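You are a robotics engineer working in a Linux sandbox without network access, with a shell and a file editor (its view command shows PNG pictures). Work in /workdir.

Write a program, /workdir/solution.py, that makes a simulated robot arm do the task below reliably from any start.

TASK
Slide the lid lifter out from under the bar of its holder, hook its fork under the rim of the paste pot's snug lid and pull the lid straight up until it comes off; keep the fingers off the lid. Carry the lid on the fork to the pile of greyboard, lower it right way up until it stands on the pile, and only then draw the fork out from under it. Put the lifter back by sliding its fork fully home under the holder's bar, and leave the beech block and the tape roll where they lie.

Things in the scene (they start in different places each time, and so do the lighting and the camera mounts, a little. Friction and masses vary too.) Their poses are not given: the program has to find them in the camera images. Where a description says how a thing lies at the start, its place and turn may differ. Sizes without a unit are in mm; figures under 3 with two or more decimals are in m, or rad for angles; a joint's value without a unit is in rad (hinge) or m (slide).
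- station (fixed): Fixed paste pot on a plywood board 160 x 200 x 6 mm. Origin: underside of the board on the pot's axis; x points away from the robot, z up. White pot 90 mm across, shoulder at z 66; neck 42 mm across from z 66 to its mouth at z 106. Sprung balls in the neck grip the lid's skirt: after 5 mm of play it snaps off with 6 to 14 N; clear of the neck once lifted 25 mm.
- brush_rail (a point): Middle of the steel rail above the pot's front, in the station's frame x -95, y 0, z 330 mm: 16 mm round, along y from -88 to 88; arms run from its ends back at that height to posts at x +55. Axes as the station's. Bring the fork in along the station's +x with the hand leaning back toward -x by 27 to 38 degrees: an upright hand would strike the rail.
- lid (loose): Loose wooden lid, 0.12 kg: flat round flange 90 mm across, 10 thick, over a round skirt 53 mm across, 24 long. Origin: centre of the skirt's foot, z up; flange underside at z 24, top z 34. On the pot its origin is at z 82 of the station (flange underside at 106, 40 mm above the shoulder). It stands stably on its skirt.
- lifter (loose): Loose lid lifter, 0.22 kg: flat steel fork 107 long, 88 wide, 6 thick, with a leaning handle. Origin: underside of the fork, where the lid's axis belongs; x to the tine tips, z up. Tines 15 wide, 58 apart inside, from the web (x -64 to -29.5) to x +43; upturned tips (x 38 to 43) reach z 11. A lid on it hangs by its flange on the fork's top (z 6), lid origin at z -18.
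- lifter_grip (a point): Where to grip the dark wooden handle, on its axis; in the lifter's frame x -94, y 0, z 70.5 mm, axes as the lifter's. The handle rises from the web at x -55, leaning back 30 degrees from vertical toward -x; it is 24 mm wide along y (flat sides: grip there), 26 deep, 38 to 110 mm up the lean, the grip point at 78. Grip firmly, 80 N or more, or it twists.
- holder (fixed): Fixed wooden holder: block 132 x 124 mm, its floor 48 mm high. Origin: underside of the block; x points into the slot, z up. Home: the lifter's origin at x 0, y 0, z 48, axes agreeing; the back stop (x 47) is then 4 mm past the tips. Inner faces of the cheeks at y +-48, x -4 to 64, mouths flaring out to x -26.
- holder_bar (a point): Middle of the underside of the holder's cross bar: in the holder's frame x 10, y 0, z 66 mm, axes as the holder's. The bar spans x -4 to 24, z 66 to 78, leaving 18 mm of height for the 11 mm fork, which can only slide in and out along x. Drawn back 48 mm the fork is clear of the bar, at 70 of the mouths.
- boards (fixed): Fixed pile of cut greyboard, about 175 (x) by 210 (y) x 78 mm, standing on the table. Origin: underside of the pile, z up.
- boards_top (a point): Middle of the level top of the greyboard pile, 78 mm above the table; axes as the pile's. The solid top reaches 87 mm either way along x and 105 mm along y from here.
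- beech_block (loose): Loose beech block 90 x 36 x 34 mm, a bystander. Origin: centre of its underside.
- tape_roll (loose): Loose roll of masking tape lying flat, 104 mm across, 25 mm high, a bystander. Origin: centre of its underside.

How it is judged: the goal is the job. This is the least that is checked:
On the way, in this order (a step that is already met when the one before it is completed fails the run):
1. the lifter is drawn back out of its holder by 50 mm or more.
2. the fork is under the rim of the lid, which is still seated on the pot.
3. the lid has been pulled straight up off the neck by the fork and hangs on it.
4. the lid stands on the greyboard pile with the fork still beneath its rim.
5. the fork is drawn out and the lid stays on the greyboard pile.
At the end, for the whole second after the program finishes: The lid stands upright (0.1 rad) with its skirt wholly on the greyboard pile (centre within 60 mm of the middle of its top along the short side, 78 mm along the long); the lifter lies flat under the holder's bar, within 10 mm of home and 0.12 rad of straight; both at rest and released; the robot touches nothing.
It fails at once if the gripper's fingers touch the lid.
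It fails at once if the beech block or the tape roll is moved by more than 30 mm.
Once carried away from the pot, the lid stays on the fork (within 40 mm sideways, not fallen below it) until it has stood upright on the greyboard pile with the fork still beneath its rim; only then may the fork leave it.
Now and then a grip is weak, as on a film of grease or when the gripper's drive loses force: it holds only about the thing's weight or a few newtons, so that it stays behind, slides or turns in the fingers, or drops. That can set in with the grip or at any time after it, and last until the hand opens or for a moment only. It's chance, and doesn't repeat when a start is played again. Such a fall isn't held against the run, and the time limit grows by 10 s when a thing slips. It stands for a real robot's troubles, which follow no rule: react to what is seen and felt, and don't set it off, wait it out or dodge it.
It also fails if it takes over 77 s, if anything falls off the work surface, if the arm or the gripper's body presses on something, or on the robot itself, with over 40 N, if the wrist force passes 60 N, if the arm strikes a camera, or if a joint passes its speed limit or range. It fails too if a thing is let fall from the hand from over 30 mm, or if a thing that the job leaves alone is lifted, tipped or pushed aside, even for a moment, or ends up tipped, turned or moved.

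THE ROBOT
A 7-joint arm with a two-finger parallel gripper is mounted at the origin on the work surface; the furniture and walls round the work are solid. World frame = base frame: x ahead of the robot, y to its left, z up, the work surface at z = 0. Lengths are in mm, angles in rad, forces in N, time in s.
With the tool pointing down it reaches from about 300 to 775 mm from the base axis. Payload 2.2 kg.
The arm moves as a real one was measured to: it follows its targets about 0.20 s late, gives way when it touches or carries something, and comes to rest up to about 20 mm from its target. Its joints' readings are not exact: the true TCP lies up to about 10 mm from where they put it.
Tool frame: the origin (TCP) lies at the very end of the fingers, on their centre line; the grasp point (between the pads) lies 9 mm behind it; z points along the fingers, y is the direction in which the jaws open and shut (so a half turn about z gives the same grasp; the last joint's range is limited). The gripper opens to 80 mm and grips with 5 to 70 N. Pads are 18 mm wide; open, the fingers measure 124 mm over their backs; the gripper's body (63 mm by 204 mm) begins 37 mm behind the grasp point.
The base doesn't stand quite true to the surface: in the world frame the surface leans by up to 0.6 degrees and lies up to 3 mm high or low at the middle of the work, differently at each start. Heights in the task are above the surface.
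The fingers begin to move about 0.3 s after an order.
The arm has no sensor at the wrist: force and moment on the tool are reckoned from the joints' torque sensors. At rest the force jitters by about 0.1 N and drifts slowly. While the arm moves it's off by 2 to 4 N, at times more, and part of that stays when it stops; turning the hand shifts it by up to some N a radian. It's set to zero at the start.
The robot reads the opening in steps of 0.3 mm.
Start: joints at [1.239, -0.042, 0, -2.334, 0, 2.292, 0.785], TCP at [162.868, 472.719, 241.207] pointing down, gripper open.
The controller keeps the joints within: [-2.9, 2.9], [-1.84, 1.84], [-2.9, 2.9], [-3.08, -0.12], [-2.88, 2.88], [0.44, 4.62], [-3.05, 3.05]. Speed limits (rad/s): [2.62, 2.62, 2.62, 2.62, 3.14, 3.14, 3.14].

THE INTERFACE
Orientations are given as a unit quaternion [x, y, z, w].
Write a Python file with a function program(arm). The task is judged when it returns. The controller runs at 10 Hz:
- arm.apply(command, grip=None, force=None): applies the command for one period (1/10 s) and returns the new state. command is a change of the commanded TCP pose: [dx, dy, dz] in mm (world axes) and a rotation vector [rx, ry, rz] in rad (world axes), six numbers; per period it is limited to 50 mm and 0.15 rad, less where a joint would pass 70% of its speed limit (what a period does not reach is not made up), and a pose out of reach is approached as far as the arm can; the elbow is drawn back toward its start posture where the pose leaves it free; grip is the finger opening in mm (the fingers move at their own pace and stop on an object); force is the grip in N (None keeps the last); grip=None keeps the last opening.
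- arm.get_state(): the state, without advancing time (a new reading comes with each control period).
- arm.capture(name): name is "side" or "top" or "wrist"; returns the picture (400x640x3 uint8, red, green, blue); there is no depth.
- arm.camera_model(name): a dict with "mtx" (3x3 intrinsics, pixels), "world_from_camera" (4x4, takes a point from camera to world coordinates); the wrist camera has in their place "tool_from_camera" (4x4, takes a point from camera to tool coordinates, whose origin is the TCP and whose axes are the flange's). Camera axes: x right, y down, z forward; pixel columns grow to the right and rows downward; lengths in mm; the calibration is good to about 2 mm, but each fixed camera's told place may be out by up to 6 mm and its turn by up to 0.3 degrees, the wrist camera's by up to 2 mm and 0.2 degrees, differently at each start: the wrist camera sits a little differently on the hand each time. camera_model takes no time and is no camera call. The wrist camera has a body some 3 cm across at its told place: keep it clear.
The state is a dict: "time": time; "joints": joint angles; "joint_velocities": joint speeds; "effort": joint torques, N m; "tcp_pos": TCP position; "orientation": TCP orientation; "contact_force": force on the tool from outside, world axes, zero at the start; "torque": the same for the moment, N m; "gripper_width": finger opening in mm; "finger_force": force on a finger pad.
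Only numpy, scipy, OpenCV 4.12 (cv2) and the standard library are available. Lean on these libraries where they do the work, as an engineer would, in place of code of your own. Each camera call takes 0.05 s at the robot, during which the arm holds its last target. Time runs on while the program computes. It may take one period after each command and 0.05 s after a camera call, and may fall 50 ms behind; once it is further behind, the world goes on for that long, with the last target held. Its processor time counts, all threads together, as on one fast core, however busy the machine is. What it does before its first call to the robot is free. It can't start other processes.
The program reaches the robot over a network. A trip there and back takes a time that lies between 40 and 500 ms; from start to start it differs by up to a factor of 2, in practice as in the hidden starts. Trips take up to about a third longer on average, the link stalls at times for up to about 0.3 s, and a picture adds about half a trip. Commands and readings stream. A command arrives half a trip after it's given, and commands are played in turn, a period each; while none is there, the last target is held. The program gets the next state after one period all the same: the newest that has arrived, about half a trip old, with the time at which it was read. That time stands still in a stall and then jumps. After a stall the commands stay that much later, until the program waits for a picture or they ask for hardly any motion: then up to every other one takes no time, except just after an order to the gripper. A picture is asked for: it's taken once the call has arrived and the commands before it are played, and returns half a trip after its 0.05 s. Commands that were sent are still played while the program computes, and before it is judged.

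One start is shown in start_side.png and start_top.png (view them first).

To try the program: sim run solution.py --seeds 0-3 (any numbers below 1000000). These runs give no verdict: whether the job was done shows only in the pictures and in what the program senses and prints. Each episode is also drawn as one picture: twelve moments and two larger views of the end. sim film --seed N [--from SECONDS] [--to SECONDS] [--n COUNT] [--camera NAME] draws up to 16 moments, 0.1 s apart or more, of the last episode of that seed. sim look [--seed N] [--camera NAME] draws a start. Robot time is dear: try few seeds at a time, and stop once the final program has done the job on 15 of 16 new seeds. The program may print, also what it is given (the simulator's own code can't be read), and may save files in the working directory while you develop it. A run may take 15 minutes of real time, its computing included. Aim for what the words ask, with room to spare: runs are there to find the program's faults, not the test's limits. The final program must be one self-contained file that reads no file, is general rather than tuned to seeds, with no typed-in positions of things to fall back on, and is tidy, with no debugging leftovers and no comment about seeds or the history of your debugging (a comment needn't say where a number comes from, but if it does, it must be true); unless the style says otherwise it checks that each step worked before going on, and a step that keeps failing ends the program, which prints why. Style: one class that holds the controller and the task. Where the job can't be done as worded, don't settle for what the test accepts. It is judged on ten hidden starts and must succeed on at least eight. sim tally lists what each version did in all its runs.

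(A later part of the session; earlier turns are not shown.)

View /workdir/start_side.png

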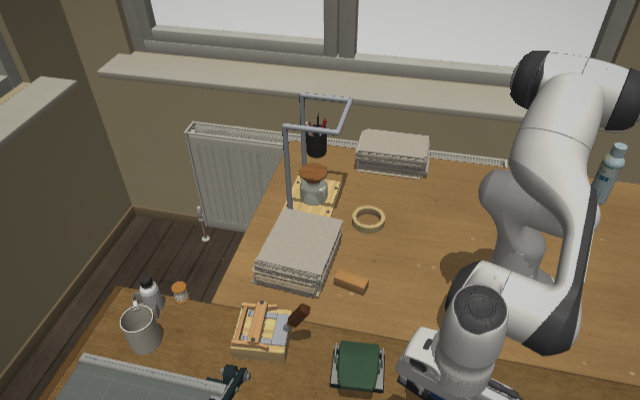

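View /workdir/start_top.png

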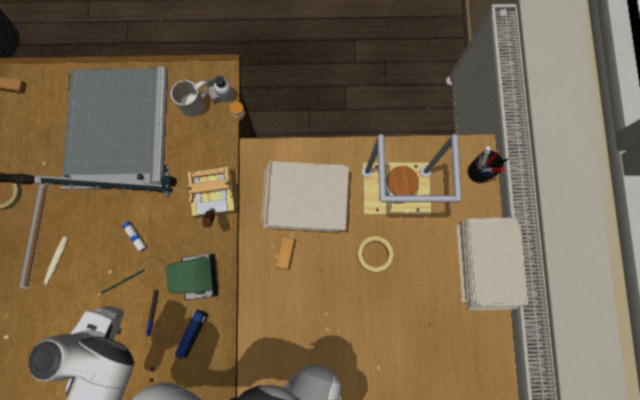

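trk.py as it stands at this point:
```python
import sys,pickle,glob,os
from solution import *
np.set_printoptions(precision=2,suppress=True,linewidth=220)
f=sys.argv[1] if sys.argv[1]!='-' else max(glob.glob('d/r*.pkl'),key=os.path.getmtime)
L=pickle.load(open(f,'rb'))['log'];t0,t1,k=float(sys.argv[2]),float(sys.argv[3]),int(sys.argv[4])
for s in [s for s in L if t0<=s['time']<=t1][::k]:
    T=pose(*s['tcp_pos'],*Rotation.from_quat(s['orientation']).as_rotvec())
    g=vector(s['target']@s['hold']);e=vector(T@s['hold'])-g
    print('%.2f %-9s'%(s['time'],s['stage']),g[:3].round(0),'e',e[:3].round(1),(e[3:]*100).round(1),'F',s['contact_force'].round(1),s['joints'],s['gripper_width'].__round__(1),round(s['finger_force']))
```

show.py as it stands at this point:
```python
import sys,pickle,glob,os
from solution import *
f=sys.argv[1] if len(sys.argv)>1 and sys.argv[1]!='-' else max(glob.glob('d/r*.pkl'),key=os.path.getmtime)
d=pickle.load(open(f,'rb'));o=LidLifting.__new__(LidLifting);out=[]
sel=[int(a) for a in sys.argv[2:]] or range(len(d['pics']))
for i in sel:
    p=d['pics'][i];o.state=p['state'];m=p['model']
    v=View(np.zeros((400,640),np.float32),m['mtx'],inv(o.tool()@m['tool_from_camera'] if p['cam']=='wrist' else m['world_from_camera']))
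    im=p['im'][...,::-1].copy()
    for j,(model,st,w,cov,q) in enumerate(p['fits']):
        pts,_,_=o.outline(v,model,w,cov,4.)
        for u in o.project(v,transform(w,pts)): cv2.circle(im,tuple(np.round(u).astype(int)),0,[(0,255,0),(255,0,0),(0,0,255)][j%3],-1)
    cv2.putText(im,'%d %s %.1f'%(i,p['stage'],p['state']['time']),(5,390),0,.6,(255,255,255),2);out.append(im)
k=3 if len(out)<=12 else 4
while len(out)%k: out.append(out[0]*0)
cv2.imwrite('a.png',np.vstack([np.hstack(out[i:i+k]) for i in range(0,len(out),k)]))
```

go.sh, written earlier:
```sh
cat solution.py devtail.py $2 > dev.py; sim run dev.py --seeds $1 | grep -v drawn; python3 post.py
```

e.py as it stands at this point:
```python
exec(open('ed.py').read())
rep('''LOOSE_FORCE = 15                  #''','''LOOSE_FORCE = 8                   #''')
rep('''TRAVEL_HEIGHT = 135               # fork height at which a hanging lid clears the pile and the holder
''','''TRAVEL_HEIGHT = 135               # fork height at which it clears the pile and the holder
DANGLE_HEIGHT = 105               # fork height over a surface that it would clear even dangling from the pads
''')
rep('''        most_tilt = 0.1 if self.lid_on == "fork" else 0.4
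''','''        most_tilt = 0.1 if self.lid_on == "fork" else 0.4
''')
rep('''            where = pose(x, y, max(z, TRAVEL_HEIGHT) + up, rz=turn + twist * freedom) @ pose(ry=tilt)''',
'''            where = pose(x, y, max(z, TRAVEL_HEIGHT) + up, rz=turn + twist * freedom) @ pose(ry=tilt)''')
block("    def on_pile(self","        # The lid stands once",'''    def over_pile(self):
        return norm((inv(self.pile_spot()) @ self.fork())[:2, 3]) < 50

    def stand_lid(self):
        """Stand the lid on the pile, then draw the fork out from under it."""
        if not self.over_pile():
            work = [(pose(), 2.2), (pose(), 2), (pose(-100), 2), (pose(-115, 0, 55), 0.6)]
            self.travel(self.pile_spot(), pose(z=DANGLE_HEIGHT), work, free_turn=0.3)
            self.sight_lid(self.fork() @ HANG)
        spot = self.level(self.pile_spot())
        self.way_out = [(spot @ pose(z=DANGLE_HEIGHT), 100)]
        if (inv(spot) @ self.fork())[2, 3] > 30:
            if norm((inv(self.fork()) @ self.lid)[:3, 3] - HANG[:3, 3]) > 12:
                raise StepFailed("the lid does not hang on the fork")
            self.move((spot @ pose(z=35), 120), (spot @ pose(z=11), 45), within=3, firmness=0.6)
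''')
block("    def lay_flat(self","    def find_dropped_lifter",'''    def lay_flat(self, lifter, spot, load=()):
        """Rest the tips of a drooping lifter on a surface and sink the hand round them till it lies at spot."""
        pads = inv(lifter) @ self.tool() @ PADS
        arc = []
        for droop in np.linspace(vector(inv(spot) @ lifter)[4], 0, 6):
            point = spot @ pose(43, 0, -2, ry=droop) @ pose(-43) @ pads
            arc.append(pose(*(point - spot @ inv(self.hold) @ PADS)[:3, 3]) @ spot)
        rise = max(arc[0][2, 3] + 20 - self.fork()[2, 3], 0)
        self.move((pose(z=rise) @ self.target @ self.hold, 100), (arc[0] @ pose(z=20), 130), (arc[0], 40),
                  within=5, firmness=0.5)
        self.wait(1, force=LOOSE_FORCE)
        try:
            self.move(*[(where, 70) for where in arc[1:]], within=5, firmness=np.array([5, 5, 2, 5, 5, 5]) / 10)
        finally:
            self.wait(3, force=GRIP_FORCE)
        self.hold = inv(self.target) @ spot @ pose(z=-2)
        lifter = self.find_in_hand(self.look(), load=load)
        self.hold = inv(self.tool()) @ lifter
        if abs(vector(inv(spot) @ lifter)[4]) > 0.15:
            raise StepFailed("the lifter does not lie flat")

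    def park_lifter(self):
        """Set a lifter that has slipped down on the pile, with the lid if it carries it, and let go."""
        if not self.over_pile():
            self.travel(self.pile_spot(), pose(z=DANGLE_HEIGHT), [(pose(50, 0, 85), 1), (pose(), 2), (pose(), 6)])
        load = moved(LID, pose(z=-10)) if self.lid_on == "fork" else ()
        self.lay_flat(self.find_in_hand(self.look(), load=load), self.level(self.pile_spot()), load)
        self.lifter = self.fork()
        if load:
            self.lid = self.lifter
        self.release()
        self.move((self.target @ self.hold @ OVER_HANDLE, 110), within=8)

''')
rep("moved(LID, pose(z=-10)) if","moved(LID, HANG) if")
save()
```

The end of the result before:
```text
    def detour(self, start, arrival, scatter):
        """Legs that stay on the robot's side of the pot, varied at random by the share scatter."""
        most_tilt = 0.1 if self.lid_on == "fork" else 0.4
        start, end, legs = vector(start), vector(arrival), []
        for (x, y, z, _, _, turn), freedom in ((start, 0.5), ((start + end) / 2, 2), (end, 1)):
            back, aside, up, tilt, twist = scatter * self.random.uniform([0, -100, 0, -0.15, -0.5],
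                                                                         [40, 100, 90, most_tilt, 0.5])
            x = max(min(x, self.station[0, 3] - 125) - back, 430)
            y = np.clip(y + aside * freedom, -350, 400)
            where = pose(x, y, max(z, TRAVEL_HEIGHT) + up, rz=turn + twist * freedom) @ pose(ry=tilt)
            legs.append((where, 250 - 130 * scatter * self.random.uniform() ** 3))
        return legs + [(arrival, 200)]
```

```bash
cd /workdir && cat > e.py <<'E'
exec(open('ed.py').read())
rep("def lay_flat(self, lifter, spot, load=()):","def lay_flat(self, lifter, spot):")
rep('''        lifter = self.find_in_hand(self.look(), load=load)
        self.hold = inv(self.tool()) @ lifter
        if abs(vector(inv(spot) @ lifter)[4]) > 0.15:
            raise StepFailed("the lifter does not lie flat")
''','''        lifter = self.find_in_hand(self.look(), moved(LID, spot) if self.lid_on == "fork" else ())
        if abs(vector(inv(spot) @ lifter)[4]) > 0.15:
            raise StepFailed("the lifter does not lie flat")
        self.hold = inv(self.tool()) @ lifter
''')
rep("self.level(self.pile_spot()), load)","self.level(self.pile_spot()))")
save()
E
python3 e.py; sh go.sh 10 wA.py; grep -A60 WEAK $(ls -t d/*.txt|head -1) | cut -c1-160;  sh go.sh 11 wB.py; grep -A90 WEAK $(ls -t d/*.txt|head -1) | cut -c1-160
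```

```text
seed 10: ran (66.63 s, 2.09 s of it while the program computed)
  peaks (forces smoothed over 0.04 s; joint_speed as a share of its limit): {'wrist_N': 9.84, 'joint_speed': 0.64}
  printed:
    d/r257768
    pick_up: the fingers do not hold the handle firmly; trying again.
    pick_up: the fingers do not hold the handle firmly; trying again.
    stand_lid: the lifter has moved in the fingers; trying again.
    stand_lid: the lid is not seen where it should be; trying again.
    Gave up at stand_lid: the lid is not seen where it should be.
1 run
d/r257768 arm 40 (pull_lid sph 7 q5 0.21) link7 15 cam 6.5 (pull_lid 41.7) max|q3| 2.47 limit 0.12
 44.6 WEAK
 50.3   moved err [-1.1 4.2 -1.7 | 0.009 0.005 -0.006] F [ 1.9  2.7 -4.5] q [ 0.04  0.39 -0.55  2.88]
 50.3    rehearse 1 gap 273 cost 2
 50.5    hold [-9.8 -1.5 7.1 | 0.001 -0.965 0.003] q 0.82
 50.5 !! stand_lid Slipped('the lifter has moved in the fingers')
 50.5 PARK_LIFTER
 50.8    hold [-18.3 -1.6 3.0 | 0.001 -0.898 0.003] q 0.54
 50.8 LAY_FLAT
 54.0   moved err [1.7 0.7 6.0 | -0.004 0.000 -0.003] F [1.1 2.7 1.9] q [ 0.35  0.05 -0.41  2.8 ]
 58.1   moved err [-7.3 -2.8 1.2 | 0.006 -0.003 -0.013] F [1.6 1.5 0.2] q [ 0.24 -0.46 -0.78  3.12]
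 58.8    hold [-2.7 -1.4 10.9 | 0.007 -0.042 0.000] q 0.94
 61.0   moved err [2.9 1.3 -5.8 | 0.009 -0.002 -0.001] F [ 1.1  2.5 -0.1] q [ 0.06 -0.5  -0.68  3.  ]
 61.0 PICK_UP
 61.2    lifter [637.9 196.9 85.1 | 0.014 -0.007 0.035] d [1.4 1.3 -1.1 | 0.004 -0.035 -0.007] q 0.92 in fork  
 63.4   moved err [0.6 -0.8 1.3 | 0.003 0.001 -0.009] F [ 3.1  2.1 -0.9] q [ 0.3  -0.43 -0.71  3.15]
 64.7    hold [-4.1 -1.4 0.3 | -0.012 -0.004 0.014] q 0.89
 64.7 STAND_LID
 64.8    hold [-4.1 -1.4 0.3 | -0.012 -0.004 0.014] q 0.30
 64.8 !! stand_lid StepFailed('the lid is not seen where it should be')
 64.8 STAND_LID
 65.2    hold [-4.1 -1.4 0.3 | -0.012 -0.004 0.014] q 0.30
 65.2 !! stand_lid StepFailed('the lid is not seen where it should be')
 65.2 END False
seed 11: stopped at 77.00 s: out of time (77.0 s, 2.06 s of it while the program computed)
  peaks (forces smoothed over 0.04 s; joint_speed as a share of its limit): {'wrist_N': 9.51, 'joint_speed': 0.7}
  printed:
    d/r37e885
    take_lid: the lifter has moved in the fingers; trying again.
1 run
d/r37e885 arm 39 (pull_lid sph 7 q5 0.12) link7 14 cam 12.7 (pull_lid 58.5) max|q3| 2.20 limit 0.13
 22.6 WEAK
 23.8   moved err [5.1 2.5 -7.3 | -0.005 -0.020 0.003] F [-4.2  2.3 -3.7] q [-0.49  2.12  0.06  2.99]
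 24.5    lid [624.4 215.1 81.9 | -0.018 -0.023 -0.233] d [-3.0 -2.3 -14.5 | 0.001 0.000 0.002] q 0.99 in fork [-2.8 -2.1 -35.5 | 0.002 -0.001 0.002] z/st 84.0
 24.5    hold [-4.1 0.1 0.3 | -0.003 -0.371 0.002] q 0.95
 24.5 !! pull_lid Slipped('the lifter has moved in the fingers')
 24.5 PARK_LIFTER
 28.1   moved err [13.2 1.3 -11.6 | 0.010 -0.021 0.003] F [-3.   2.7 -2.2] q [-0.48  1.65  0.11  2.96]
 28.1    rehearse 128 gap 72 cost 11
 32.0   moved err [-4.4 2.2 1.6 | 0.000 0.009 0.006] F [-2.9  1.2 -2.2] q [-0.09 -0.07  0.26  2.98]
 32.0    rehearse 1 gap 76 cost 2
 32.2    hold [-5.8 0.3 0.9 | -0.001 -0.544 0.003] q 1.00
 32.2 LAY_FLAT
 34.0   moved err [-1.1 1.4 2.5 | 0.001 0.004 0.005] F [-3.2  0.2 -1.5] q [ 0.16 -0.01  0.37  3.05]
 37.0   moved err [3.2 1.9 5.0 | -0.001 -0.004 0.012] F [-3.7  0.7 -3.5] q [0.22 0.51 0.43 3.28]
 37.8    hold [-4.8 0.1 3.4 | 0.000 0.002 -0.001] q 1.00
 40.0   moved err [6.0 -0.1 -2.6 | 0.006 -0.019 0.003] F [-4.1  1.8 -0.4] q [0.1  1.55 0.03 3.21]
 40.0 PICK_UP
 40.2    lifter [622.2 -78.1 77.5 | -0.022 -0.012 0.014] d [-3.3 -1.0 -4.9 | -0.000 0.009 -0.003] q 1.00 in fork  
 42.0   moved err [-0.1 1.2 -0.4 | 0.007 0.005 -0.007] F [-3.6  2.3 -0.2] q [ 0.23  0.35 -0.06  3.31]
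 43.3    hold [3.4 0.1 -2.8 | 0.011 0.015 -0.013] q 1.00
 43.3 HOOK_LID
 44.5   moved err [10.3 0.6 -11.5 | 0.028 -0.023 -0.004] F [-3.9  0.8 -3.1] q [0.12 0.84 0.02 3.17]
 44.5    rehearse 128 gap 40 cost 14
 48.9   moved err [-5.9 -0.9 0.8 | 0.009 0.029 0.013] F [-4.1  3.  -2.4] q [-0.35  1.75 -0.2   2.78]
 48.9    rehearse 1 gap 38 cost 1
 49.2    hold [3.7 0.1 -3.1 | 0.011 0.008 -0.013] q 1.00
 49.2    pot [627.2 215.8 -0.1 | -0.009 -0.014 -0.228] d [2.0 1.9 2.0 | 0.004 0.000 0.002] q 0.84 in fork  
 51.1   moved err [-0.6 -1.0 1.1 | -0.002 -0.003 -0.005] F [-4.6  2.3 -2.7] q [-0.51  2.07 -0.04  2.9 ]
 51.3    lid [624.2 217.6 79.6 | -0.009 -0.014 -0.231] d [-2.1 0.5 -2.2 | 0.000 -0.000 -0.003] q 1.00 in fork [56.0 0.3 -5.7 | 0.002 0.002 0.133] z/st 79.8
 51.3    hold [3.8 0.2 -3.1 | 0.011 0.005 -0.013] q 1.00
 53.0   moved err [-1.3 -0.0 0.3 | -0.002 -0.004 -0.003] F [-3.2  2.5 -3. ] q [-0.57  2.17  0.08  2.91]
 53.2    lid [624.2 216.4 80.2 | -0.008 -0.015 -0.224] d [0.3 -1.2 0.5 | 0.001 -0.001 0.004] q 1.00 in fork [0.9 -1.9 -2.3 | 0.003 0.003 0.139] z/st 82.5
 53.2    hold [3.6 0.2 -3.0 | 0.011 0.010 -0.012] q 0.98
 53.2 PULL_LID
 54.5   moved err [3.6 2.7 -17.3 | -0.002 -0.019 -0.001] F [-4.6  2.5 -3.8] q [-0.58  2.12  0.13  2.89]
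 56.2    lid [626.5 216.0 107.0 | -0.016 -0.013 -0.355] d [3.5 0.4 10.1 | 0.002 -0.001 0.009] q 0.99 in fork [0.2 -2.2 -19.4 | -0.014 0.004 0.006] z/st 108.7
 56.2    hold [3.4 0.1 -2.7 | 0.011 0.008 -0.012] q 0.98
 57.5   moved err [-0.2 0.8 -1.2 | 0.006 0.001 0.003] F [-4.5  2.9 -3. ] q [-0.55  2.    0.21  2.82]
 57.7    lid [623.8 215.8 108.9 | -0.002 -0.015 -0.366] d [0.5 -1.8 -0.0 | 0.000 -0.001 -0.008] q 1.00 in fork [0.5 -1.9 -18.8 | 0.000 -0.001 -0.009] z/st 110.8
 57.7    hold [3.3 0.2 -2.7 | 0.012 0.010 -0.013] q 0.99
 59.1   moved err [-0.6 -0.1 -2.3 | -0.004 0.036 0.001] F [-4.2  1.3 -3.6] q [-0.65  1.97  0.22  2.92]
 59.1 STAND_LID
 60.9   moved err [19.8 1.7 6.6 | -0.002 -0.068 0.004] F [-2.8  3.7 -3.7] q [-0.57  1.74  0.1   2.83]
 60.9    rehearse 128 gap 120 cost 15
 65.4   moved err [-1.6 1.1 4.6 | 0.005 0.000 -0.002] F [-3.  -0.3 -2.2] q [-0.08 -0.43  0.49  2.9 ]
 65.4    rehearse 1 gap 108 cost 3
 65.7    lid [625.2 -74.3 167.5 | -0.016 -0.013 0.217] d [2.1 -2.0 -6.2 | 0.000 -0.002 0.002] q 1.00 in fork [0.6 -1.9 -19.0 | -0.003 -0.005 0.015] z/st 166.3
 65.7    hold [3.4 0.2 -3.0 | 0.010 0.011 -0.013] q 0.98
 68.4   moved err [2.3 -1.1 2.1 | 0.000 -0.006 -0.000] F [-2.3  0.9 -1.9] q [ 0.2  -0.03  1.25  3.03]
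 68.6    lid [628.2 -77.4 80.1 | -0.022 -0.019 0.237] d [-0.5 -1.5 -5.2 | -0.000 -0.001 0.021] q 1.00 in fork [-0.3 -1.4 -14.6 | -0.001 -0.001 0.022] z/st 78.8
 68.6    hold [3.6 0.1 -3.1 | 0.010 0.009 -0.014] q 1.00
 69.8   moved err [-1.4 0.7 1.1 | 0.001 -0.002 0.000] F [-3.5 -1.1 -2.5] q [0.22 0.06 1.27 3.04]
 70.0    lid [628.3 -77.3 80.6 | -0.022 -0.015 0.217] d [1.6 -0.7 2.9 | 0.000 -0.002 -0.001] q 1.00 in fork [0.7 -0.6 -7.5 | -0.000 -0.000 -0.000] z/st 79.3
 70.0    hold [3.5 0.1 -3.0 | 0.010 0.010 -0.014] q 0.99
 72.2   moved err [4.7 -0.5 -1.0 | -0.008 0.006 -0.004] F [-3.7 -1.1 -2. ] q [0.13 0.11 1.42 3.05]
 72.4    lid [626.7 -79.0 79.9 | -0.022 -0.015 0.216] d [-1.9 -1.3 -0.7 | 0.000 -0.000 -0.001] q 1.00 in fork [51.1 -0.8 -6.0 | 0.009 -0.010 0.003] z/st 78.6
 72.4 STOW_LIFTER
 73.9   moved err [12.7 -1.5 -14.2 | -0.012 -0.003 0.012] F [-2.   0.4 -3.1] q [-0.11  0.05  1.26  2.99]
 73.9    rehearse 128 gap 181 cost 6
 76.1   moved err [-5.9 -1.6 1.1 | 0.006 0.006 0.007] F [-4.3  2.4 -2.2] q [-0.02 -0.02  1.04  3.12]
 76.1    rehearse 1 gap 192 cost 3
 76.3    hold [3.8 -0.0 -3.4 | 0.010 0.008 -0.013] q 1.00
 76.3    holder [617.6 -245.7 2.9 | -0.020 -0.015 -0.219] d [2.8 0.4 -0.7 | -0.000 -0.002 -0.002] q 0.97 in fork  
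 76.9   moved err [-11.5 -2.4 28.7 | 0.018 -0.004 -0.013] F [-3.6  2.2 -1.8] q [ 0.02 -0.02  1.29  3.14]
```

```bash
cd /workdir && head -32 d/r257768.txt | cut -c1-150; python3 trk.py d/r257768.pkl 7 23 3|cut -c1-170; python3 trk.py d/r257768.pkl 50.5 59 3; python3 show.py d/r257768.pkl 2 4 12 13 14 15 16 17
```

View /workdir/a.png

```text
  0.0 SURVEY
  0.1 PICK_UP
  0.1    rehearse 128 gap 78 cost 25
  7.5   moved err [1.0 -6.0 -4.6 | 0.001 0.011 -0.016] F [1.2 2.1 1.3] q [ 0.03 -0.42  1.24  2.96]
  7.5    rehearse 1 gap 78 cost 8
  7.8    holder [590.5 -96.1 4.0 | -0.001 -0.004 0.213] d [3.5 -3.2 4.0 | -0.001 -0.004 0.012] q 0.97 in fork  
  7.8    lifter [590.1 -97.5 53.0 | -0.004 -0.007 0.200] d [-0.5 -1.3 1.0 | -0.004 -0.002 -0.013] q 1.00 in fork  
  7.8    holder [590.6 -96.3 4.1 | -0.004 -0.008 0.213] d [0.0 -0.2 0.1 | -0.000 -0.001 -0.001] q 0.99 in fork  
 10.4   moved err [-0.5 0.4 1.5 | 0.000 0.000 -0.001] F [ 0.1  3.  -0.5] q [ 0.23 -0.13  1.6   2.97]
 12.8 !! pick_up StepFailed('the fingers do not hold the handle firmly')
 12.8 PICK_UP
 14.6   moved err [1.4 -0.2 -7.4 | -0.006 0.002 -0.000] F [ 0.8  2.7 -1.2] q [ 0.03 -0.06  1.29  2.98]
 14.8    holder [590.5 -98.3 6.5 | -0.005 -0.011 0.208] d [-0.5 -2.0 2.4 | -0.001 -0.004 -0.004] q 0.97 in fork  
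 14.8    lifter [589.6 -96.8 55.4 | -0.007 -0.004 0.201] d [0.2 2.8 -0.1 | -0.002 0.006 0.006] q 1.00 in fork  
 14.8    holder [590.5 -98.5 6.2 | -0.007 -0.005 0.207] d [-0.1 -0.1 -0.3 | -0.000 -0.001 -0.001] q 0.94 in fork  
 17.5   moved err [-0.9 0.0 0.9 | 0.003 -0.000 0.003] F [ 0.4  1.2 -0.1] q [0.22 0.   1.55 2.99]
 19.7 !! pick_up StepFailed('the fingers do not hold the handle firmly')
 19.7 PICK_UP
 21.5   moved err [2.3 -0.6 -6.4 | -0.007 0.003 -0.003] F [ 1.5  1.  -0.9] q [ 0.02 -0.    1.25  2.98]
 21.7    holder [590.6 -98.0 6.0 | -0.008 -0.009 0.211] d [0.2 0.4 -0.2 | -0.001 -0.004 0.004] q 0.99 in fork  
 21.7    lifter [589.6 -96.3 54.7 | -0.005 -0.005 0.203] d [0.2 0.0 -0.4 | 0.003 0.003 -0.002] q 0.99 in fork  
 21.7    holder [590.5 -97.9 5.8 | -0.005 -0.006 0.212] d [-0.1 0.1 -0.2 | -0.000 -0.001 0.000] q 1.00 in fork  
 24.4   moved err [-0.7 0.8 0.9 | 0.004 0.000 0.004] F [1.6 1.1 0.2] q [0.23 0.02 1.55 2.99]
 25.6    hold [-1.6 -1.3 1.8 | -0.004 -0.004 0.006] q 0.97
 25.6 HOOK_LID
 27.7   moved err [12.9 -4.3 -36.2 | -0.016 0.018 0.008] F [ 3.   0.5 -1.5] q [ 0.01 -0.01  1.45  2.96]
 27.7    rehearse 128 gap 41 cost 33
 32.6   moved err [-3.0 4.5 -4.3 | -0.002 0.001 0.009] F [-0.3  1.6 -1.3] q [-0.21 -0.98  0.46  3.15]
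 32.6    rehearse 1 gap 41 cost 14
 33.0    hold [-1.2 -1.5 1.4 | -0.005 -0.008 0.004] q 1.00
 33.0    pot [571.2 -334.2 5.3 | -0.009 -0.005 -0.169] d [3.4 -0.6 -0.6 | -0.003 0.001 0.007] q 0.86 in fork  
 34.7   moved err [-1.0 0.1 1.5 | -0.008 -0.011 0.007] F [ 2.   0.3 -2.4] q [-0.26 -2.06  0.47  3.26]
7.05 pick_up   [ 557. -100.  104.] e [-1.5 -6.4 -7.8] [-0.7  2.7  0.4] F [ 0.9  1.7 -0.8] [ 0.33  0.03 -0.5  -2.6   1.19  2.95 -0.73] 80.6 0
7.36 pick_up   [ 557. -100.  104.] e [ 1.8 -7.  -4.8] [ 0.   1.3 -1.7] F [0.9 1.6 1.1] [ 0.28  0.03 -0.44 -2.59  1.23  2.96 -0.74] 80.6 0
8.10 pick_up   [ 558. -100.  104.] e [ 2.6 -2.  -3.1] [-0.4  0.7 -0.7] F [0.5 1.3 0.3] [ 0.21  0.03 -0.36 -2.59  1.25  2.97 -0.77] 80.6 0
8.39 pick_up   [ 566. -101.   95.] e [-5.5 -1.4  5.9] [ 0.1  0.3 -0.9] F [1.4 1.8 1. ] [ 0.18  0.03 -0.33 -2.59  1.29  2.97 -0.79] 80.6 0
8.68 pick_up   [ 576. -100.   80.] e [-8.8  1.1 18. ] [ 0.1 -1.3 -0.5] F [-0.1  1.8  1.7] [ 0.15  0.06 -0.29 -2.56  1.4   2.97 -0.9 ] 80.6 0
8.99 pick_up   [584. -99.  64.] e [-9.9 -1.5 16.8] [-0.5 -0.3 -0.5] F [1.2 0.7 0.8] [ 0.11  0.13 -0.24 -2.51  1.48  2.97 -0.97] 80.6 0
9.30 pick_up   [590. -98.  54.] e [-6.8 -1.5 11. ] [-0.7  0.  -0.4] F [ 1.   0.4 -2.2] [ 0.08  0.19 -0.21 -2.46  1.56  2.97 -1.04] 80.6 0
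9.59 pick_up   [590. -97.  53.] e [-2.5 -2.4  4. ] [-0.8  0.4 -0.3] F [ 1.5  1.5 -2.6] [ 0.06  0.23 -0.18 -2.44  1.58  2.97 -1.06] 80.6 0
9.89 pick_up   [590. -97.  53.] e [-1.3 -1.8  3.8] [-0.4  0.2 -0.4] F [-0.   2.1 -1.3] [ 0.04  0.23 -0.16 -2.43  1.58  2.97 -1.06] 80.6 0
10.20 pick_up   [590. -97.  53.] e [-0.9  0.2  2.8] [-0.1  0.  -0.2] F [-0.   2.2 -0.9] [ 0.02  0.23 -0.14 -2.43  1.59  2.97 -1.07] 80.6 0
10.50 pick_up   [590. -97.  53.] e [-0.5  0.1  1. ] [ 0.1  0.  -0.1] F [-0.1  3.  -1.2] [ 0.01  0.23 -0.13 -2.43  1.6   2.97 -1.08] 80.6 0
10.78 pick_up   [590. -97.  53.] e [-0.1  0.6  0.7] [ 0.2 -0.1 -0. ] F [ 0.5  2.5 -0.4] [-0.    0.24 -0.12 -2.43  1.6   2.97 -1.08] 80.6 0
11.10 pick_up   [590. -97.  53.] e [0.1 0.9 0.7] [ 0.4 -0.2  0. ] F [-0.2  2.4  0.1] [-0.02  0.24 -0.11 -2.43  1.6   2.97 -1.08] 54.9 0
11.39 pick_up   [590. -97.  53.] e [0.1 1.  0.6] [ 0.6 -0.2  0. ] F [-0.3  2.2 -0.2] [-0.02  0.24 -0.1  -2.43  1.6   2.97 -1.09] 25.7 0
12.09 pick_up   [590. -97.  53.] e [0.4 0.9 0.8] [ 0.6 -0.3  0.2] F [-0.3  2.3  1.1] [-0.04  0.24 -0.09 -2.42  1.6   2.97 -1.09] 23.9 10
12.39 pick_up   [590. -97.  53.] e [0.5 1.3 0.7] [ 0.7 -0.3  0.2] F [0.4 1.6 0.9] [-0.04  0.24 -0.08 -2.42  1.6   2.97 -1.09] 31.7 0
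12.68 pick_up   [590. -97.  53.] e [0.5 1.9 0.6] [ 0.9 -0.4  0.2] F [0.4 1.8 0.8] [-0.05  0.24 -0.07 -2.42  1.6   2.97 -1.09] 60.6 0
12.96 pick_up   [590. -98.  54.] e [ 1.1  2.2 -0.5] [ 1.  -0.4  0.2] F [0.6 1.6 1.2] [-0.06  0.24 -0.07 -2.42  1.6   2.97 -1.09] 79.6 0
13.30 pick_up   [580. -99.  72.] e [ 10.    1.1 -17.9] [ 0.4 -0.3 -0.2] F [0.4 2.2 0.6] [-0.06  0.24 -0.07 -2.42  1.6   2.97 -1.09] 80.1 0
13.59 pick_up   [ 566. -102.   98.] e [ 23.4  -1.8 -31.7] [-0.9 -0.1  0.8] F [1.6 1.3 0.3] [-0.07  0.2  -0.07 -2.45  1.5   2.98 -1.01] 80.1 0
13.88 pick_up   [ 560. -103.  109.] e [ 17.9  -2.6 -16. ] [-1.2 -0.5  0.5] F [2.1 1.1 1.3] [-0.08  0.1  -0.07 -2.52  1.35  2.98 -0.88] 80.1 0
14.19 pick_up   [ 560. -103.  109.] e [ 3.5  0.6 -7.3] [-0.6 -0.6 -0. ] F [ 1.8  2.5 -0.3] [-0.08  0.04 -0.06 -2.58  1.33  2.98 -0.85] 80.1 0
14.50 pick_up   [ 560. -103.  109.] e [ 0.7  0.7 -8.7] [-0.6  0.1  0. ] F [ 0.5  2.7 -0.6] [-0.09  0.04 -0.06 -2.58  1.31  2.98 -0.83] 80.1 0
15.24 pick_up   [ 561. -103.  108.] e [ 0.4 -1.1  0.3] [-0.8 -0.1 -0.4] F [ 1.1  3.2 -1.6] [-0.09  0.01 -0.06 -2.6   1.25  2.98 -0.77] 80.1 0
15.54 pick_up   [ 567. -101.   98.] e [-6.9 -0.5  8.3] [-0.1 -0.1 -0.8] F [ 1.1  1.5 -0.6] [-0.09  0.01 -0.05 -2.6   1.26  2.98 -0.77] 80.1 0
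15.83 pick_up   [575. -99.  82.] e [-15.3   3.3  15.2] [ 1.   0.  -0.7] F [ 2.   1.1 -1.1] [-0.09  0.04 -0.04 -2.59  1.33  2.98 -0.83] 80.1 0
16.14 pick_up   [584. -98.  66.] e [-13.2   2.5  16.2] [ 1.1  0.1 -0.1] F [ 0.3  1.8 -0.2] [-0.1   0.11 -0.03 -2.53  1.41  2.98 -0.91] 80.1 0
16.43 pick_up   [589. -97.  56.] e [-7.9  1.4 12. ] [1.3 0.  0.2] F [ 2.6  2.2 -0.4] [-0.11  0.17 -0.01 -2.48  1.49  2.98 -0.99] 80.1 0
16.74 pick_up   [590. -97.  55.] e [-3.   0.3  4.8] [0.8 0.2 0.4] F [1.2 1.9 0.5] [-0.12  0.21 -0.01 -2.45  1.52  2.98 -1.02] 80.1 0
17.02 pick_up   [590. -97.  55.] e [-1.7 -0.4  5.1] [0.4 0.1 0.3] F [1.  1.6 1.8] [-0.12  0.21 -0.   -2.45  1.52  2.99 -1.03] 80.1 0
17.34 pick_up   [590. -97.  55.] e [-1.3  0.2  2.9] [ 0.4 -0.1  0.3] F [0.6 1.6 0.9] [-0.12  0.22  0.   -2.44  1.55  2.99 -1.05] 80.1 0
17.63 pick_up   [590. -97.  55.] e [-0.6 -0.2  0.5] [0.3 0.  0.3] F [ 0.7  1.3 -0.3] [-0.12  0.23  0.   -2.43  1.55  2.99 -1.06] 80.1 0
17.94 pick_up   [590. -97.  55.] e [ 0.  -0.2  0.8] [ 0.3 -0.   0.4] F [ 0.7  1.2 -0.4] [-0.12  0.23  0.   -2.43  1.55  2.99 -1.06] 79.6 0
18.24 pick_up   [590. -97.  55.] e [-0.  -0.2  0.7] [ 0.3 -0.   0.4] F [ 0.7  1.2 -0.4] [-0.12  0.23  0.   -2.43  1.56  2.99 -1.06] 52.8 0
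18.54 pick_up   [590. -97.  55.] e [-0.  -0.2  0.7] [ 0.2 -0.   0.3] F [ 0.6  1.  -0.5] [-0.12  0.23  0.   -2.43  1.55  2.99 -1.06] 23.7 70
19.01 pick_up   [590. -97.  55.] e [-0.  -0.3  0.8] [ 0.2 -0.   0.4] F [ 0.2  1.  -0.6] [-0.12  0.23  0.   -2.43  1.55  2.99 -1.06] 23.9 22
19.30 pick_up   [590. -97.  55.] e [-0.  -0.3  0.7] [ 0.2 -0.   0.4] F [ 0.2  1.  -0.3] [-0.12  0.23  0.   -2.43  1.56  2.99 -1.06] 30.2 0
19.62 pick_up   [590. -97.  55.] e [ 0.  -0.4  0.8] [ 0.2 -0.   0.3] F [ 0.2  0.9 -0.4] [-0.12  0.23  0.   -2.43  1.56  2.99 -1.06] 61.1 0
19.90 pick_up   [589. -97.  56.] e [ 0.5 -0.2 -0.3] [ 0.2 -0.   0.3] F [ 0.1  0.9 -0.4] [-0.12  0.23  0.   -2.43  1.56  2.99 -1.06] 79.8 0
20.21 pick_up   [580. -99.  74.] e [ 10.    0.  -17.4] [-0.2  0.   0.4] F [0.8 0.5 0.5] [-0.13  0.23  0.   -2.43  1.55  3.   -1.06] 80.1 0
20.52 pick_up   [ 565. -101.  101.] e [ 21.9  -2.6 -26.1] [-1.3  0.1  0.8] F [2.8 2.2 0.5] [-0.14  0.17  0.   -2.47  1.41  3.   -0.94] 80.1 0
20.82 pick_up   [ 560. -102.  111.] e [ 13.5  -2.1 -11.5] [-1.7 -0.4 -0.1] F [ 1.2  1.2 -0.3] [-0.14  0.07  0.   -2.55  1.29  3.   -0.82] 80.1 0
21.12 pick_up   [ 560. -102.  111.] e [ 2.  -0.3 -7.8] [-1.4 -0.2 -0.4] F [0.9 1.1 0.3] [-0.14  0.03  0.   -2.59  1.29  2.99 -0.8 ] 80.1 0
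21.42 pick_up   [ 560. -102.  111.] e [ 1.8  0.2 -7.9] [-0.9  0.2 -0.3] F [ 1.3  1.  -0.7] [-0.14  0.03 -0.   -2.59  1.26  2.99 -0.78] 80.1 0
22.06 pick_up   [ 560. -102.  111.] e [ 0.6 -0.3  0.1] [-0.4 -0.1 -0.4] F [1.4 0.6 0.2] [-0.14  0.   -0.01 -2.6   1.21  2.98 -0.74] 80.1 0
22.36 pick_up   [ 566. -101.   99.] e [-7.4 -1.4  9.8] [ 0.1  0.1 -1. ] F [1.7 1.  0.8] [-0.14  0.   -0.01 -2.61  1.23  2.97 -0.74] 80.1 0
22.66 pick_up   [575. -99.  82.] e [-16.7  -2.8  15.3] [ 0.7  0.2 -1.1] F [1.2 1.3 0.2] [-0.14  0.04 -0.   -2.59  1.32  2.97 -0.83] 80.1 0
22.94 pick_up   [584. -97.  66.] e [-13.7   0.   17.6] [ 1.2  0.3 -0.1] F [-1.1  2.8  1.1] [-0.14  0.1   0.01 -2.53  1.39  2.97 -0.9 ] 80.1 0
51.05 lay_flat  [638. 198. 189.] e [ 0.2  0.5 -1.9] [ 0.2  0.5 -0.3] F [ 2.2  2.3 -3.8] [-0.03  0.04  0.34 -2.39 -0.55  2.88  1.55] 23.9 5
51.12 lay_flat  [644. 198. 193.] e [-5.1  0.2 -6.2] [ 0.2  0.4 -0.3] F [ 2.   2.3 -3.9] [-0.03  0.04  0.34 -2.39 -0.55  2.88  1.55] 23.9 5
51.64 lay_flat  [674. 200. 195.] e [-31.7   0.7  -2.5] [ 0.1 -0.5  0.2] F [ 1.7  1.8 -2.7] [ 0.    0.04  0.31 -2.38 -0.55  2.88  1.55] 23.9 5
51.92 lay_flat  [711. 201. 194.] e [-46.7  -2.1   9.1] [ 0.2 -2.5  0.6] F [ 1.4  1.2 -2.8] [ 0.03  0.07  0.27 -2.32 -0.55  2.87  1.52] 23.9 5
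52.24 lay_flat  [745. 203. 193.] e [-44.8  -3.8   8.8] [ 0.3 -2.3  0.6] F [ 2.6  0.9 -3.9] [ 0.06  0.16  0.23 -2.21 -0.53  2.85  1.48] 23.9 5
52.55 lay_flat  [759. 203. 186.] e [-22.3  -2.2  11.6] [ 0.4 -1.4  0.5] F [ 1.7 -0.1 -3.6] [ 0.09  0.26  0.2  -2.08 -0.49  2.81  1.43] 23.9 5
52.83 lay_flat  [759. 203. 175.] e [-3.   0.3 11.8] [ 0.5 -0.7  0.5] F [ 1.7  2.5 -1.9] [ 0.12  0.32  0.16 -2.   -0.47  2.8   1.4 ] 23.9 5
53.15 lay_flat  [759. 203. 174.] e [0.8 1.3 6.3] [-0.  -0.2  0.2] F [ 2.6  1.8 -0.1] [ 0.16  0.35  0.12 -1.98 -0.46  2.8   1.4 ] 23.9 5
53.45 lay_flat  [759. 203. 174.] e [1.2 1.2 6.3] [-0.2 -0.1 -0. ] F [2.  2.4 1.1] [ 0.19  0.35  0.09 -1.98 -0.44  2.8   1.39] 23.9 5
53.74 lay_flat  [759. 203. 174.] e [1.3 1.1 6.1] [-0.3  0.  -0.1] F [1.4 2.5 1.7] [ 0.21  0.35  0.07 -1.98 -0.42  2.8   1.37] 23.9 5
54.03 lay_flat  [759. 203. 174.] e [1.6 0.8 6. ] [-0.4  0.  -0.3] F [1.1 2.7 1.9] [ 0.24  0.35  0.05 -1.98 -0.41  2.8   1.37] 23.9 5
54.34 lay_flat  [758. 203. 173.] e [3.  0.6 6.3] [-0.5 -0.2 -0.3] F [0.9 3.1 2.8] [ 0.26  0.35  0.02 -1.98 -0.4   2.8   1.36] 23.9 5
54.65 lay_flat  [747. 203. 171.] e [14.5  1.2  8.7] [-0.5 -0.4 -0.3] F [0.2 2.2 2.9] [ 0.28  0.35  0.   -1.98 -0.38  2.81  1.35] 23.9 5
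54.94 lay_flat  [730. 202. 167.] e [31.5  3.  13.3] [-0.4 -1.6  0.2] F [0.9 2.1 7.8] [ 0.3   0.35 -0.02 -1.99 -0.38  2.83  1.35] 23.9 5
55.25 lay_flat  [714. 201. 161.] e [33.8  5.2 15.1] [-0.4 -1.7  1.4] F [-0.4  0.2  8.5] [ 0.34  0.32 -0.05 -2.05 -0.38  2.86  1.35] 23.9 5
55.54 lay_flat  [698. 200. 153.] e [26.2  5.4  2.5] [-0.4  0.9  1.5] F [2.  0.3 0.1] [ 0.37  0.3  -0.08 -2.12 -0.38  2.89  1.37] 23.9 5
55.83 lay_flat  [683. 200. 144.] e [22.6  3.4 -4.1] [-0.7  2.   1. ] F [ 1.8  2.6 -0.8] [ 0.4   0.29 -0.12 -2.18 -0.41  2.92  1.41] 23.9 5
56.15 lay_flat  [670. 199. 133.] e [19.9  0.4 -1.6] [-1.1  1.5  0.4] F [3.3 0.7 0.3] [ 0.45  0.27 -0.17 -2.24 -0.48  2.96  1.48] 23.9 5
56.42 lay_flat  [657. 198. 121.] e [16.9 -0.9  4.1] [-1.3  0.6  0.2] F [ 3.   2.3 -2.1] [ 0.51  0.25 -0.23 -2.29 -0.56  3.    1.56] 23.9 5
56.75 lay_flat  [646. 198. 107.] e [10.3 -1.2  8.7] [-1.1 -0.1  0.1] F [ 1.3  1.7 -0.8] [ 0.57  0.24 -0.31 -2.34 -0.66  3.05  1.67] 23.9 5
57.05 lay_flat  [639. 197.  98.] e [ 2.4 -1.6  7.7] [-0.8 -0.4  0.1] F [ 2.5  1.5 -0.1] [ 0.64  0.24 -0.38 -2.38 -0.75  3.08  1.76] 23.9 5
57.34 lay_flat  [639. 197.  98.] e [-7.2 -2.3  2.4] [-0.3 -0.5 -0.1] F [ 1.3  2.  -1.2] [ 0.7   0.24 -0.44 -2.4  -0.81  3.11  1.83] 23.9 5
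57.65 lay_flat  [639. 197.  98.] e [-8.4 -2.2  2. ] [-0.2 -0.5 -0.2] F [ 1.9  1.8 -0.9] [ 0.71  0.24 -0.46 -2.41 -0.81  3.11  1.83] 23.9 5
57.95 lay_flat  [639. 197.  98.] e [-8.1 -2.5  1.7] [ 0.2 -0.5 -0.7] F [ 1.5  2.2 -0.7] [ 0.71  0.24 -0.46 -2.41 -0.8   3.12  1.83] 23.9 5
58.24 lay_flat  [639. 197.  98.] e [-6.6 -3.4  1. ] [ 0.7 -0.3 -1.3] F [ 2.1  1.3 -0.3] [ 0.71  0.24 -0.46 -2.41 -0.77  3.12  1.81] 23.9 5
58.85 lay_flat  [640. 199.  86.] e [-3.2 -2.8 -0.2] [ 0.7  0.1 -1.2] F [ 1.6  1.2 -1.2] [ 0.71  0.25 -0.45 -2.4  -0.71  3.12  1.76] 23.9 5
```

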